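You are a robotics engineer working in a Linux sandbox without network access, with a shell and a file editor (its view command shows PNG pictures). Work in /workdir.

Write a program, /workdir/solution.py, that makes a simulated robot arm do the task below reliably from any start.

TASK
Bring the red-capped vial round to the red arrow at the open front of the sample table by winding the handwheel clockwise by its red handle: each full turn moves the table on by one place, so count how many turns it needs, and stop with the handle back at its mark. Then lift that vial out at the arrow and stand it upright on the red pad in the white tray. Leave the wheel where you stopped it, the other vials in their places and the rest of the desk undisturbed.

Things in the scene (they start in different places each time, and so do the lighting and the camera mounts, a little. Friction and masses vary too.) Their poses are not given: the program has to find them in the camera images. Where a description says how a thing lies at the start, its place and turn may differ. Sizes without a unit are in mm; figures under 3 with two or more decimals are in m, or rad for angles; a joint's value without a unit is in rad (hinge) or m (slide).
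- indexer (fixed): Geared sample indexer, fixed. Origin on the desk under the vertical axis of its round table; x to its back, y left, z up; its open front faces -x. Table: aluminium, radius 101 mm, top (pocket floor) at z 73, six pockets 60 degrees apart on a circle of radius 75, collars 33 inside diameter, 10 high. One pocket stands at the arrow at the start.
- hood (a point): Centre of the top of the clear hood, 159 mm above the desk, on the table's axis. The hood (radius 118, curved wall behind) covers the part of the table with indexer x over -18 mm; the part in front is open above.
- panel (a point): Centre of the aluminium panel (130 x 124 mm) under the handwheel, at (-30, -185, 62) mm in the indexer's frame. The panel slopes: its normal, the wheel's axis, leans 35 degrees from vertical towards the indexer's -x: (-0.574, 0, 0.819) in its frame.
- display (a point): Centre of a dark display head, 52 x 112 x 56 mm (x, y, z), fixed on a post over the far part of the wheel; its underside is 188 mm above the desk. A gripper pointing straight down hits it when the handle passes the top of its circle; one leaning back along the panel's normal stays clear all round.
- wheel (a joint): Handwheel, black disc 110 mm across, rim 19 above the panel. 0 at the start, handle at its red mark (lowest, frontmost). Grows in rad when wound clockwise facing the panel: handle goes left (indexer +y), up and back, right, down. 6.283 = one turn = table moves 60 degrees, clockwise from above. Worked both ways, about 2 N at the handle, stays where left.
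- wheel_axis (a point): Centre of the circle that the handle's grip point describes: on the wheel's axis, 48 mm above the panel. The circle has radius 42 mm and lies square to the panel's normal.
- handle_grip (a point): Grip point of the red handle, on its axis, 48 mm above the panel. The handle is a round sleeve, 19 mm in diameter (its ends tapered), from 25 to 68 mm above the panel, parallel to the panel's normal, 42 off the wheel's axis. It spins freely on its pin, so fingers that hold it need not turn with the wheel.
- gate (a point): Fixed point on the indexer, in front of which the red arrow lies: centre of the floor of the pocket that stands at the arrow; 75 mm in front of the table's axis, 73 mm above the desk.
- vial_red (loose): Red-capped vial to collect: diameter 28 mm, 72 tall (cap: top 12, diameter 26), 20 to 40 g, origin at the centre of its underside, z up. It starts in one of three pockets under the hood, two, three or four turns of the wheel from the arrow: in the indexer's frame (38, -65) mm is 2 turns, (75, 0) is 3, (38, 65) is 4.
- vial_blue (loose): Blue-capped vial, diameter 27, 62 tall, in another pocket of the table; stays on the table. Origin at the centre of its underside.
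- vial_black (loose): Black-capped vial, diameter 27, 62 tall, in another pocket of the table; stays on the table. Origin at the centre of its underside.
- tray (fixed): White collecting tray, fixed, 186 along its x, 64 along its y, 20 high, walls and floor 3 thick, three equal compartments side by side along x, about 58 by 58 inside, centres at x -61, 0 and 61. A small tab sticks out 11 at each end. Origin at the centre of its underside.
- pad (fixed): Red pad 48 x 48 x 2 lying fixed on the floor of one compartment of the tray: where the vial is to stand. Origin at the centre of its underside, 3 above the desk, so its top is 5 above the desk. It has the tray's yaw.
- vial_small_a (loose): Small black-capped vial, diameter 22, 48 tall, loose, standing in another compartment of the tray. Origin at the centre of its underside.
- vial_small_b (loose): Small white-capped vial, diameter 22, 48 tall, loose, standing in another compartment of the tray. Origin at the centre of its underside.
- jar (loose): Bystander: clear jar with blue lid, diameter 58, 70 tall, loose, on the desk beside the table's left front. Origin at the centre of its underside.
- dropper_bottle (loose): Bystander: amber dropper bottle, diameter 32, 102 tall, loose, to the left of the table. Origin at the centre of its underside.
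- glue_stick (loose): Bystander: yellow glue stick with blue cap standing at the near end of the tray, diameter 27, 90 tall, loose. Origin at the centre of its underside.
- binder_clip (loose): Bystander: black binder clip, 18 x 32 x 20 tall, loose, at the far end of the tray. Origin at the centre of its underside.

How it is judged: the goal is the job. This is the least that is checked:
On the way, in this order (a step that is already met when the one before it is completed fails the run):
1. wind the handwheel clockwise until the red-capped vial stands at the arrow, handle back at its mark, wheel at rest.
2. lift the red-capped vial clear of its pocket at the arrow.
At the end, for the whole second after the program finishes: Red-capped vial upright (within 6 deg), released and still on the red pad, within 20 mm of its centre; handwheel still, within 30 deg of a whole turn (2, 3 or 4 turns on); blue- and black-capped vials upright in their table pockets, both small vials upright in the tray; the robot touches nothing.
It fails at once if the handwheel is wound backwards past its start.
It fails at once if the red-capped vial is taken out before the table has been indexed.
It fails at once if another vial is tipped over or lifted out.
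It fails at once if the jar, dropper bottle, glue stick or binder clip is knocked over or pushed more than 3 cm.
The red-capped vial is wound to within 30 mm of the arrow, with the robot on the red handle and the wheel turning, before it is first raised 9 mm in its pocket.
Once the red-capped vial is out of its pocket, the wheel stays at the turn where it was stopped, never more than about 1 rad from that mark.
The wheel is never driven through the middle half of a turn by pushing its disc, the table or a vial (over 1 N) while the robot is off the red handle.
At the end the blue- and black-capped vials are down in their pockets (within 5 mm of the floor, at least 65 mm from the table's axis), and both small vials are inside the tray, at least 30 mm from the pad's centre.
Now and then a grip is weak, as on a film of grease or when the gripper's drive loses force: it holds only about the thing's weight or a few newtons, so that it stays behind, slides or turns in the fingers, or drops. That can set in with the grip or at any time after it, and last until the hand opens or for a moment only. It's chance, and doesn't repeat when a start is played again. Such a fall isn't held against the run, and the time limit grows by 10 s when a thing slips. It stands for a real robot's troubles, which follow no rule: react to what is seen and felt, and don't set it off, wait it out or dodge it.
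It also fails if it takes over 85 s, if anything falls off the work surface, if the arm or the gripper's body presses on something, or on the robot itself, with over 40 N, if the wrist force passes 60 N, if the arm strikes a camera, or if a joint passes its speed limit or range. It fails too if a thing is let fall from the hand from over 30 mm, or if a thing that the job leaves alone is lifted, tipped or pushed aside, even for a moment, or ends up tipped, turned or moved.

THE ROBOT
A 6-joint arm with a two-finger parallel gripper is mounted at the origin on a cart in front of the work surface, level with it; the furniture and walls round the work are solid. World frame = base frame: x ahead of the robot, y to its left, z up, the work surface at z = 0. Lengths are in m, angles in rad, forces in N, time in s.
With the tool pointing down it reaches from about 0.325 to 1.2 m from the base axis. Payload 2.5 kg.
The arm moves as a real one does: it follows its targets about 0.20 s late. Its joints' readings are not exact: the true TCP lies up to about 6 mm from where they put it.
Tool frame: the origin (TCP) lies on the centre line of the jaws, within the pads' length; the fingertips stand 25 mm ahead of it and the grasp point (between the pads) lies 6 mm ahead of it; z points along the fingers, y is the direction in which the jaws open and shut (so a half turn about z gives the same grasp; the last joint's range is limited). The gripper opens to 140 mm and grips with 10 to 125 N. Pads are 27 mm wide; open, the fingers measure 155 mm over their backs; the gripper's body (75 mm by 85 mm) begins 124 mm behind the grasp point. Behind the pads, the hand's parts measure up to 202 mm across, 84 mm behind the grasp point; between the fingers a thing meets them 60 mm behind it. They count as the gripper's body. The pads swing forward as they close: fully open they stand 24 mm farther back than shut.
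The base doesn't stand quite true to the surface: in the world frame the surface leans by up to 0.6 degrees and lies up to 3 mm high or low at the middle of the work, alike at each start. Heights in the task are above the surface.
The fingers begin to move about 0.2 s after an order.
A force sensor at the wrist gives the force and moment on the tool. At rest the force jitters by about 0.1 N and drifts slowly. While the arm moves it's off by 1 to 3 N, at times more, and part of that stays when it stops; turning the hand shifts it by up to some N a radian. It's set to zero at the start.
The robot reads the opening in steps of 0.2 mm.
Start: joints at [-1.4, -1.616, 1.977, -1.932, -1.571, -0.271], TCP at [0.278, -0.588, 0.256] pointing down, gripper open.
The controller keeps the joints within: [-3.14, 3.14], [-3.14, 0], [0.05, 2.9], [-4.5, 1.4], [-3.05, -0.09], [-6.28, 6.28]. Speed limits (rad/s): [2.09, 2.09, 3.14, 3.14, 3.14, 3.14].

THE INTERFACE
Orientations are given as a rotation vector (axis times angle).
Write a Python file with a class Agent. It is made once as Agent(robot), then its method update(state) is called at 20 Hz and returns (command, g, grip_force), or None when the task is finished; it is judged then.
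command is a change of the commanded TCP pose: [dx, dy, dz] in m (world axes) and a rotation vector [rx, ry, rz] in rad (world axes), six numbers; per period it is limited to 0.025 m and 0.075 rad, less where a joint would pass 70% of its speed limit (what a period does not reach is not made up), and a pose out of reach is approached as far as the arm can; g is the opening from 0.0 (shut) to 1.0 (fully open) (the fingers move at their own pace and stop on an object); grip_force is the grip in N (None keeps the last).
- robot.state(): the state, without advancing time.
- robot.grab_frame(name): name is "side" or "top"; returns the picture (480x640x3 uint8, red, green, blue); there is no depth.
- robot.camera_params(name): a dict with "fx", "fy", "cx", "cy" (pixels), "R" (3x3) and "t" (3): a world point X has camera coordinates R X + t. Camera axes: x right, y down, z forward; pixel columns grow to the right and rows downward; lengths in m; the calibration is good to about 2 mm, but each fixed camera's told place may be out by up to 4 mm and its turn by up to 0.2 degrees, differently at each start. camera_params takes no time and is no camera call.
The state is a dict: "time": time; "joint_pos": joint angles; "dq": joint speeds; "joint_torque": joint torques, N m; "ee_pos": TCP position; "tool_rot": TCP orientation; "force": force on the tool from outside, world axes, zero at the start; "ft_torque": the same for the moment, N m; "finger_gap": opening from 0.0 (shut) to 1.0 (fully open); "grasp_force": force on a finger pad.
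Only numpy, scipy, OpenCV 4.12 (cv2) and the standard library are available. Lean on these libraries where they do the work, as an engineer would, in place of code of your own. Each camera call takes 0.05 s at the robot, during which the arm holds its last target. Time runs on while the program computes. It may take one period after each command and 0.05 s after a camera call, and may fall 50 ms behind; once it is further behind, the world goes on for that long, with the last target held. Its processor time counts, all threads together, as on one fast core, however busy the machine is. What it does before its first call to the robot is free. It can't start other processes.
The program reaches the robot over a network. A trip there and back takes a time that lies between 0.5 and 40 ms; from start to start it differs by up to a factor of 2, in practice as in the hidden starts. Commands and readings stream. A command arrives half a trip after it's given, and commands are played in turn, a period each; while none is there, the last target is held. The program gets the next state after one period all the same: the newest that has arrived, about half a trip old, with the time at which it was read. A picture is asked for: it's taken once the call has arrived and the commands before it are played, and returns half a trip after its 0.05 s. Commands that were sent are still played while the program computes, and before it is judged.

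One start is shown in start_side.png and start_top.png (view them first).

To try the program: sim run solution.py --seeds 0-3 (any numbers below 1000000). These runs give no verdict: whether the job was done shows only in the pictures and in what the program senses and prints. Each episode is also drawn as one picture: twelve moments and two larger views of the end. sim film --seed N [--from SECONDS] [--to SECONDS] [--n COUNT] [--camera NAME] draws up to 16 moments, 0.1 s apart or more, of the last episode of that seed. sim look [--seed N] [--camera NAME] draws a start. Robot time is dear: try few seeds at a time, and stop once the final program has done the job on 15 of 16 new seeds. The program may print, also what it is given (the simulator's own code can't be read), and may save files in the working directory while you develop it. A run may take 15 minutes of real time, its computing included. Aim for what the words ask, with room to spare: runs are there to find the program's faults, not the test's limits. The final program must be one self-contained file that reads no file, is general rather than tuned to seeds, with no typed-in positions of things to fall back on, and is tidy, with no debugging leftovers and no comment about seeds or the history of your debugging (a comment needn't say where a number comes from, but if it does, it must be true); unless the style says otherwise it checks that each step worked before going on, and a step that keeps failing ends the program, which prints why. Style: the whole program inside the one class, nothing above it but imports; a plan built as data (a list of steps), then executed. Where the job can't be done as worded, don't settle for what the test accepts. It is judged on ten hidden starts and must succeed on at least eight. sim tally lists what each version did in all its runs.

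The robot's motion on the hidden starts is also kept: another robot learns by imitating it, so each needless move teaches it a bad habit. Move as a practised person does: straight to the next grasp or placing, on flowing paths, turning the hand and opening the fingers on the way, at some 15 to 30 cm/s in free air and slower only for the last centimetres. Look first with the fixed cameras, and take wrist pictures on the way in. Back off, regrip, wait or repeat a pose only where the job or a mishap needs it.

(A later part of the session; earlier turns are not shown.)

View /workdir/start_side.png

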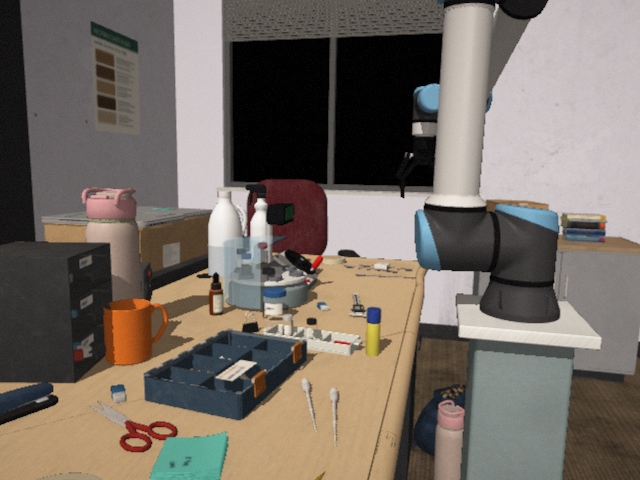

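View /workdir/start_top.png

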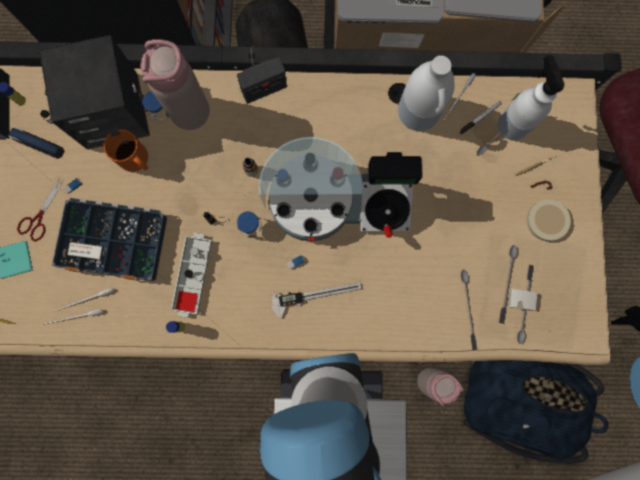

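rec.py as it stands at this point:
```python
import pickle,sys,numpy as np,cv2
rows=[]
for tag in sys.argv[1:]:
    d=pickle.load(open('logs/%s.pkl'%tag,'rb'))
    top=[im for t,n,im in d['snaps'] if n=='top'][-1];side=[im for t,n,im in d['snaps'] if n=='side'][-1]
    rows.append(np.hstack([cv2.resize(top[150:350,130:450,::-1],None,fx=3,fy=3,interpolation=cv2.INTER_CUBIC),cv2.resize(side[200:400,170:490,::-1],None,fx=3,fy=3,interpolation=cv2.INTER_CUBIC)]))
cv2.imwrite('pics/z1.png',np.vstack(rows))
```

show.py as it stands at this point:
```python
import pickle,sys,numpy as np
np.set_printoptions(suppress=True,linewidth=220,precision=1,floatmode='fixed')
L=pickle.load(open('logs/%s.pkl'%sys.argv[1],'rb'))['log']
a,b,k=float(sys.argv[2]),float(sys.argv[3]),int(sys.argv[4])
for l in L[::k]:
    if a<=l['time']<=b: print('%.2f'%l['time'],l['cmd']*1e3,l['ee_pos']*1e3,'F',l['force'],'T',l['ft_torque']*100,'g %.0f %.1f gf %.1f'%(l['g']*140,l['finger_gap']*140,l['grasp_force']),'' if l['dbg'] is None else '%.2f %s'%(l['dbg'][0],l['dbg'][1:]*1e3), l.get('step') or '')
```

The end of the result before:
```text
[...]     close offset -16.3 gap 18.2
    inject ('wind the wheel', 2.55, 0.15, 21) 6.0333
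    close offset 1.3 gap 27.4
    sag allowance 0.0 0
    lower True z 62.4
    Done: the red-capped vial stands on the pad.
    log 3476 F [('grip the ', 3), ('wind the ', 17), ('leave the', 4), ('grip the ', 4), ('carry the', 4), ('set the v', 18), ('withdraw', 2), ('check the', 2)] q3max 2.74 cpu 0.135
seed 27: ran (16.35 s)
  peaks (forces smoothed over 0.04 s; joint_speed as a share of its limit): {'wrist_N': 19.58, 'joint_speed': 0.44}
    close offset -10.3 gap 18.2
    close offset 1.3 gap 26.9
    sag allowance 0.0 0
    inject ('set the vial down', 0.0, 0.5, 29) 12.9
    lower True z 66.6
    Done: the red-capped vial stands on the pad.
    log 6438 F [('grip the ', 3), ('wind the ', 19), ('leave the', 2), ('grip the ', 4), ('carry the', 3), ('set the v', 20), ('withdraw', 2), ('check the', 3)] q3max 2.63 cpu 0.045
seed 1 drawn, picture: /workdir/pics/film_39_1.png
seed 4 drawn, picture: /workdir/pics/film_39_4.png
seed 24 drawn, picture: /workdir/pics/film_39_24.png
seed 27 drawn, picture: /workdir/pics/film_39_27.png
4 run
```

```bash
cd /workdir; cp logs/3732.pkl keep/c3732.pkl; python3 off.py keep/c3732.pkl; cp pics/z1.png pics/z2.png; python3 rec.py 3732;  python3 -c "
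import cv2,numpy as np
cv2.imwrite('pics/z1.png',np.vstack([cv2.imread('pics/z1.png'),cv2.imread('pics/z2.png')]))"; python3 show.py 9582 11.3 12.6 1 | cut -c1-150;  python3 show.py 3476 5.9 7.5 2 | cut -c1-150; python3 show.py 6438 12.9 14.2 1 | cut -c1-150
```

View /workdir/pics/z1.png

```text
The red-capped vial is 2 turns from the arrow.
[0.504 0.145 0.026] [ 0.051 -0.982  0.184] 0.03443169593811035
there is no room to grip the vial where it fell
11.34 [546.3  67.0 128.0] [546.3  67.0 128.1] F [0.2 2.2 1.3] T [23.8  0.3  2.0] g 7 27.6 gf 2.1  grip the vial
11.39 [546.3  67.0 129.7] [546.4  66.9 128.2] F [0.4 0.8 1.8] T [-1.2  6.7  0.8] g 0 26.9 gf 11.4  carry the vial
11.44 [546.3  67.0 133.2] [546.4  66.9 128.2] F [0.1 0.8 2.3] T [-0.1 10.4  1.4] g 0 26.9 gf 11.4  carry the vial
11.49 [546.3  67.0 138.5] [546.4  66.9 128.2] F [0.3 0.7 1.3] T [-3.5  6.9  1.5] g 0 26.9 gf 11.3  carry the vial
11.54 [546.3  67.0 145.5] [546.2  67.0 128.5] F [ 0.1  0.7 -0.6] T [ 0.3 -0.2  1.9] g 0 26.9 gf 11.2  carry the vial
11.59 [546.3  67.0 154.2] [546.1  67.0 129.6] F [-0.2  1.1 -1.1] T [-0.4  0.4  1.4] g 0 26.9 gf 11.2  carry the vial
11.64 [546.3  67.0 164.7] [546.1  67.0 131.8] F [ 0.1  0.3 -0.9] T [0.3 0.2 1.9] g 0 28.8 gf 0.0  carry the vial
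11.69 [546.2  67.1 176.2] [546.1  67.0 135.5] F [-0.3  0.9 -1.9] T [0.6 0.2 1.3] g 0 29.0 gf 0.0  carry the vial
11.74 [544.6  69.5 186.1] [546.1  67.0 140.7] F [ 0.7  0.2 -0.7] T [-0.3  0.5  1.6] g 0 29.0 gf 0.0  carry the vial
11.79 [541.2  74.4 193.2] [546.1  67.0 147.5] F [ 1.0  1.5 -1.0] T [-0.6  0.8  2.3] g 0 29.0 gf 0.0  carry the vial
11.84 [536.0  81.8 198.3] [546.2  67.0 155.8] F [0.3 0.3 0.8] T [-5.0 -4.0  1.3] g 0 29.0 gf 0.0  carry the vial
11.89 [529.4  91.5 201.5] [546.0  67.6 165.0] F [0.2 1.4 1.5] T [-11.4  -8.8   2.2] g 0 29.0 gf 0.0  carry the vial
11.94 [521.5 102.9 202.9] [545.1  69.3 174.0] F [ 1.8 -0.9  1.1] T [-16.0 -10.9   1.8] g 0 29.0 gf 0.0  carry the vial
11.99 [514.0 114.7 203.0] [542.9  72.6 182.1] F [ 2.2 -1.7  0.5] T [-18.8 -14.6   1.4] g 0 29.0 gf 0.0  carry the vial
12.04 [508.9 127.7 202.7] [539.4  77.8 188.9] F [ 2.3 -0.1  0.9] T [-19.1 -14.1   1.4] g 0 29.0 gf 0.0  carry the vial
12.09 [505.9 141.4 202.3] [534.6  85.0 194.0] F [ 2.4  0.1 -0.7] T [-15.7 -10.6   1.5] g 0 29.0 gf 0.0  carry the vial
12.14 [505.9 141.4 202.3] [528.8  93.9 197.5] F [1.1 1.2 0.4] T [-12.9  -1.9   1.3] g 45 23.0 gf 0.0  recover
12.19 [505.9 141.4 202.3] [522.8 104.2 199.7] F [-1.3  1.1  2.0] T [-10.8   6.5   2.3] g 45 10.8 gf 0.0  recover
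12.24 [505.9 141.4 202.3] [517.5 115.2 200.9] F [-0.7  2.8  1.4] T [20.4 12.1  0.2] g 45 0.7 gf 0.0  recover
12.29 [505.9 141.4 202.3] [513.3 124.5 201.5] F [-0.0  2.5  0.5] T [28.2 14.2  1.1] g 45 0.0 gf 0.0  recover
12.34 [505.9 141.4 202.3] [510.5 130.9 201.9] F [ 0.6  1.7 -0.2] T [22.5 10.3  0.9] g 45 0.0 gf 0.0  recover
12.39 [505.9 141.4 202.3] [508.6 135.0 202.1] F [0.5 1.4 0.1] T [15.3  6.4  1.6] g 45 6.0 gf 0.0  recover
12.44 [505.9 139.6 202.5] [507.5 137.6 202.2] F [0.2 1.1 0.4] T [9.0 3.0 1.8] g 45 18.2 gf 0.0  recover
12.49 [505.9 136.1 202.8] [506.9 139.1 202.2] F [-0.3  1.3  0.6] T [6.9 2.5 1.4] g 45 30.6 gf 0.0  recover
12.54 [505.9 130.9 203.3] [506.4 140.0 202.3] F [0.0 1.4 0.5] T [7.3 1.1 2.3] g 45 42.8 gf 0.0  recover
12.59 [506.0 123.9 203.9] [506.2 140.1 202.3] F [0.5 1.9 0.3] T [8.7 0.6 1.9] g 45 44.8 gf 0.0  recover
5.93 [ 429.2 -208.9   85.3] [ 441.1 -232.0   94.3] F [ -1.8 -10.7  -7.1] T [-339.3  251.9 -184.0] g 0 18.2 gf 11.5  wind the wheel
6.03 [ 428.2 -199.9   84.7] [ 434.9 -223.5   89.8] F [-6.3 -8.6 -3.0] T [-271.5  366.2 -146.7] g 0 18.2 gf 11.9  wind the wheel
6.13 [ 428.9 -190.6   85.2] [ 431.2 -214.7   87.1] F [-10.8  -7.3   0.3] T [-191.0  401.9 -101.1] g 0 18.2 gf 12.3  wind the wheel
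6.23 [ 431.2 -181.3   86.9] [ 429.3 -205.7   85.8] F [-12.5  -5.0   4.2] T [-127.4  400.8  -66.9] g 0 18.2 gf 12.5  wind the wheel
6.33 [ 435.9 -171.6   90.3] [ 429.3 -196.4   85.8] F [-2.1 -3.8  0.8] T [-103.2  127.5  -53.8] g 0 20.9 gf 1.6  wind the wheel
6.43 [ 443.4 -162.9   95.8] [ 430.8 -187.3   87.0] F [-5.7 -5.9  5.4] T [-165.2  181.7  -88.0] g 0 18.2 gf 14.1  wind the wheel
6.53 [ 453.7 -157.1  103.1] [ 434.4 -178.0   89.5] F [-2.8 -4.5  4.1] T [-125.9  146.7  -67.4] g 0 17.9 gf 13.9  wind the wheel
6.63 [ 465.0 -155.9  111.0] [ 440.3 -169.2   93.7] F [-1.8 -4.9  1.6] T [-147.2  158.6  -78.2] g 0 17.9 gf 13.8  wind the wheel
6.73 [ 475.9 -158.8  118.8] [ 448.7 -162.4   99.7] F [-2.6 -4.4 -0.9] T [-143.8  186.4  -77.2] g 0 17.9 gf 13.5  wind the wheel
6.83 [ 485.8 -165.7  125.7] [ 458.6 -158.8  106.6] F [-3.3 -2.4 -3.5] T [-78.4 238.3 -40.3] g 0 17.9 gf 13.5  wind the wheel
6.93 [ 493.5 -176.1  131.0] [ 469.0 -159.0  113.9] F [-4.4  1.9  0.2] T [ 51.6 253.3  31.5] g 0 17.9 gf 13.6  wind the wheel
7.03 [ 497.5 -187.9  133.8] [ 479.1 -163.1  121.0] F [-3.5  7.1  2.5] T [178.5 183.7 100.8] g 0 17.9 gf 13.8  wind the wheel
7.13 [ 498.9 -199.8  134.7] [ 487.8 -170.9  127.1] F [0.4 7.2 3.3] T [232.6  56.6 130.0] g 0 17.9 gf 13.7  wind the wheel
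7.23 [ 497.8 -211.5  133.9] [ 493.9 -181.3  131.3] F [3.5 6.3 3.1] T [213.1 -60.5 118.9] g 0 17.9 gf 13.5  wind the wheel
7.33 [ 494.0 -223.2  131.1] [ 497.2 -192.6  133.6] F [6.2 4.9 0.4] T [ 151.2 -101.6   84.8] g 0 17.9 gf 13.4  wind the wheel
7.43 [ 487.1 -233.5  126.2] [ 497.7 -204.4  133.9] F [5.8 4.1 1.8] T [ 98.0 -90.8  55.6] g 0 17.9 gf 13.4  wind the wheel
12.90 [439.2 349.9 111.0] [447.0 330.4 158.2] F [-0.8  2.0  0.6] T [22.5  6.1  0.9] g 0 26.9 gf 11.1  set the vial down
13.02 [439.2 349.9 102.0] [442.0 343.1 136.8] F [-2.0  0.7 -1.1] T [15.5  5.2 -0.1] g 0 26.9 gf 11.1  set the vial down
13.07 [439.2 349.9  93.0] [440.8 345.8 130.2] F [-0.8  0.8 -0.3] T [ 9.3  7.8 -0.8] g 0 26.9 gf 11.1  set the vial down
13.12 [439.2 349.9  85.1] [440.3 347.5 124.2] F [-0.5  0.6  1.4] T [8.3 2.2 0.3] g 0 26.9 gf 11.1  set the vial down
13.17 [439.2 349.9  78.3] [440.0 348.5 117.6] F [ 0.7 -0.1  1.4] T [ 5.6  0.3 -0.4] g 0 26.9 gf 11.1  set the vial down
13.22 [439.2 349.9  72.9] [439.9 349.2 110.2] F [ 0.7 -0.5  0.2] T [ 4.6 -0.1  0.1] g 0 28.8 gf 0.0  set the vial down
13.27 [439.2 349.9  68.7] [439.8 349.5 102.4] F [0.4 1.0 0.6] T [1.8 0.6 0.8] g 0 29.0 gf 0.0  set the vial down
13.32 [439.2 349.9  65.8] [439.6 349.7  94.7] F [0.6 1.8 0.1] T [ 2.3  0.2 -0.0] g 0 29.0 gf 0.0  set the vial down
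13.37 [439.2 349.9  65.0] [439.5 349.8  87.6] F [ 0.2  1.0 -0.8] T [ 2.7 -0.2  2.0] g 0 29.0 gf 0.0  set the vial down
13.42 [439.2 349.9  64.5] [439.4 349.8  81.3] F [ 0.1 -0.0 -0.4] T [ 1.4  1.4 -0.2] g 0 29.0 gf 0.0  set the vial down
13.47 [439.2 349.9  64.0] [439.3 349.9  76.0] F [-0.0  0.2 -0.1] T [1.1 0.7 0.6] g 0 29.0 gf 0.0  set the vial down
13.52 [439.2 349.9  63.5] [439.2 349.8  72.0] F [ 0.6  0.8 -0.1] T [12.2 -6.8  0.0] g 0 29.0 gf 0.2  set the vial down
13.57 [439.2 349.9  63.0] [439.1 349.8  69.2] F [-0.2  0.5 -0.7] T [5.9 0.9 0.4] g 0 29.0 gf 0.1  set the vial down
13.62 [439.2 349.9  62.5] [439.1 349.8  67.2] F [-0.3  0.5 -0.3] T [1.1 0.7 0.1] g 0 29.0 gf 0.0  set the vial down
13.67 [439.2 349.9  66.6] [439.4 350.0  66.1] F [-0.4  2.0 19.3] T [38.7 36.8  2.2] g 0 27.1 gf 10.2  set the vial down
13.72 [439.2 349.9  66.6] [440.1 350.3  65.7] F [-3.0  0.4 19.9] T [-16.0  88.7  -1.6] g 45 27.1 gf 9.9  set the vial down
13.77 [439.2 349.9  66.6] [440.3 350.3  65.2] F [-3.0 -0.2 20.0] T [-35.3  85.0  -1.4] g 45 27.1 gf 10.1  set the vial down
13.82 [439.2 349.9  66.6] [440.2 350.3  65.4] F [-0.4  1.3  8.6] T [31.0  5.9  0.5] g 45 27.1 gf 9.4  set the vial down
13.87 [439.2 349.9  66.6] [439.8 350.1  65.5] F [0.4 0.3 0.7] T [ 2.7 -7.3  0.1] g 45 27.1 gf 9.7  set the vial down
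13.92 [439.2 349.9  66.6] [439.4 350.0  65.7] F [-0.4  0.3 -0.3] T [1.3 3.0 0.2] g 45 26.9 gf 9.8  set the vial down
13.97 [439.2 349.9  68.3] [439.3 349.9  66.0] F [-0.1  0.6  0.2] T [1.1 1.5 0.8] g 45 32.9 gf 0.0  withdraw
14.02 [439.2 349.9  71.8] [439.3 349.9  66.2] F [ 0.1  0.4 -0.1] T [ 1.9 -1.1  0.7] g 45 43.7 gf 0.0  withdraw
14.07 [439.2 349.9  77.1] [439.2 349.9  66.4] F [ 0.2  0.2 -0.2] T [ 1.7 -1.0  0.5] g 45 44.8 gf 0.0  withdraw
14.12 [439.2 349.9  84.1] [439.2 349.9  66.8] F [ 0.3  0.9 -0.4] T [ 2.3 -0.8  0.3] g 45 45.1 gf 0.0  withdraw
14.17 [439.2 349.9  92.8] [439.1 349.8  68.0] F [-0.1  0.4 -0.6] T [1.0 0.6 0.3] g 45 45.1 gf 0.0  withdraw
```

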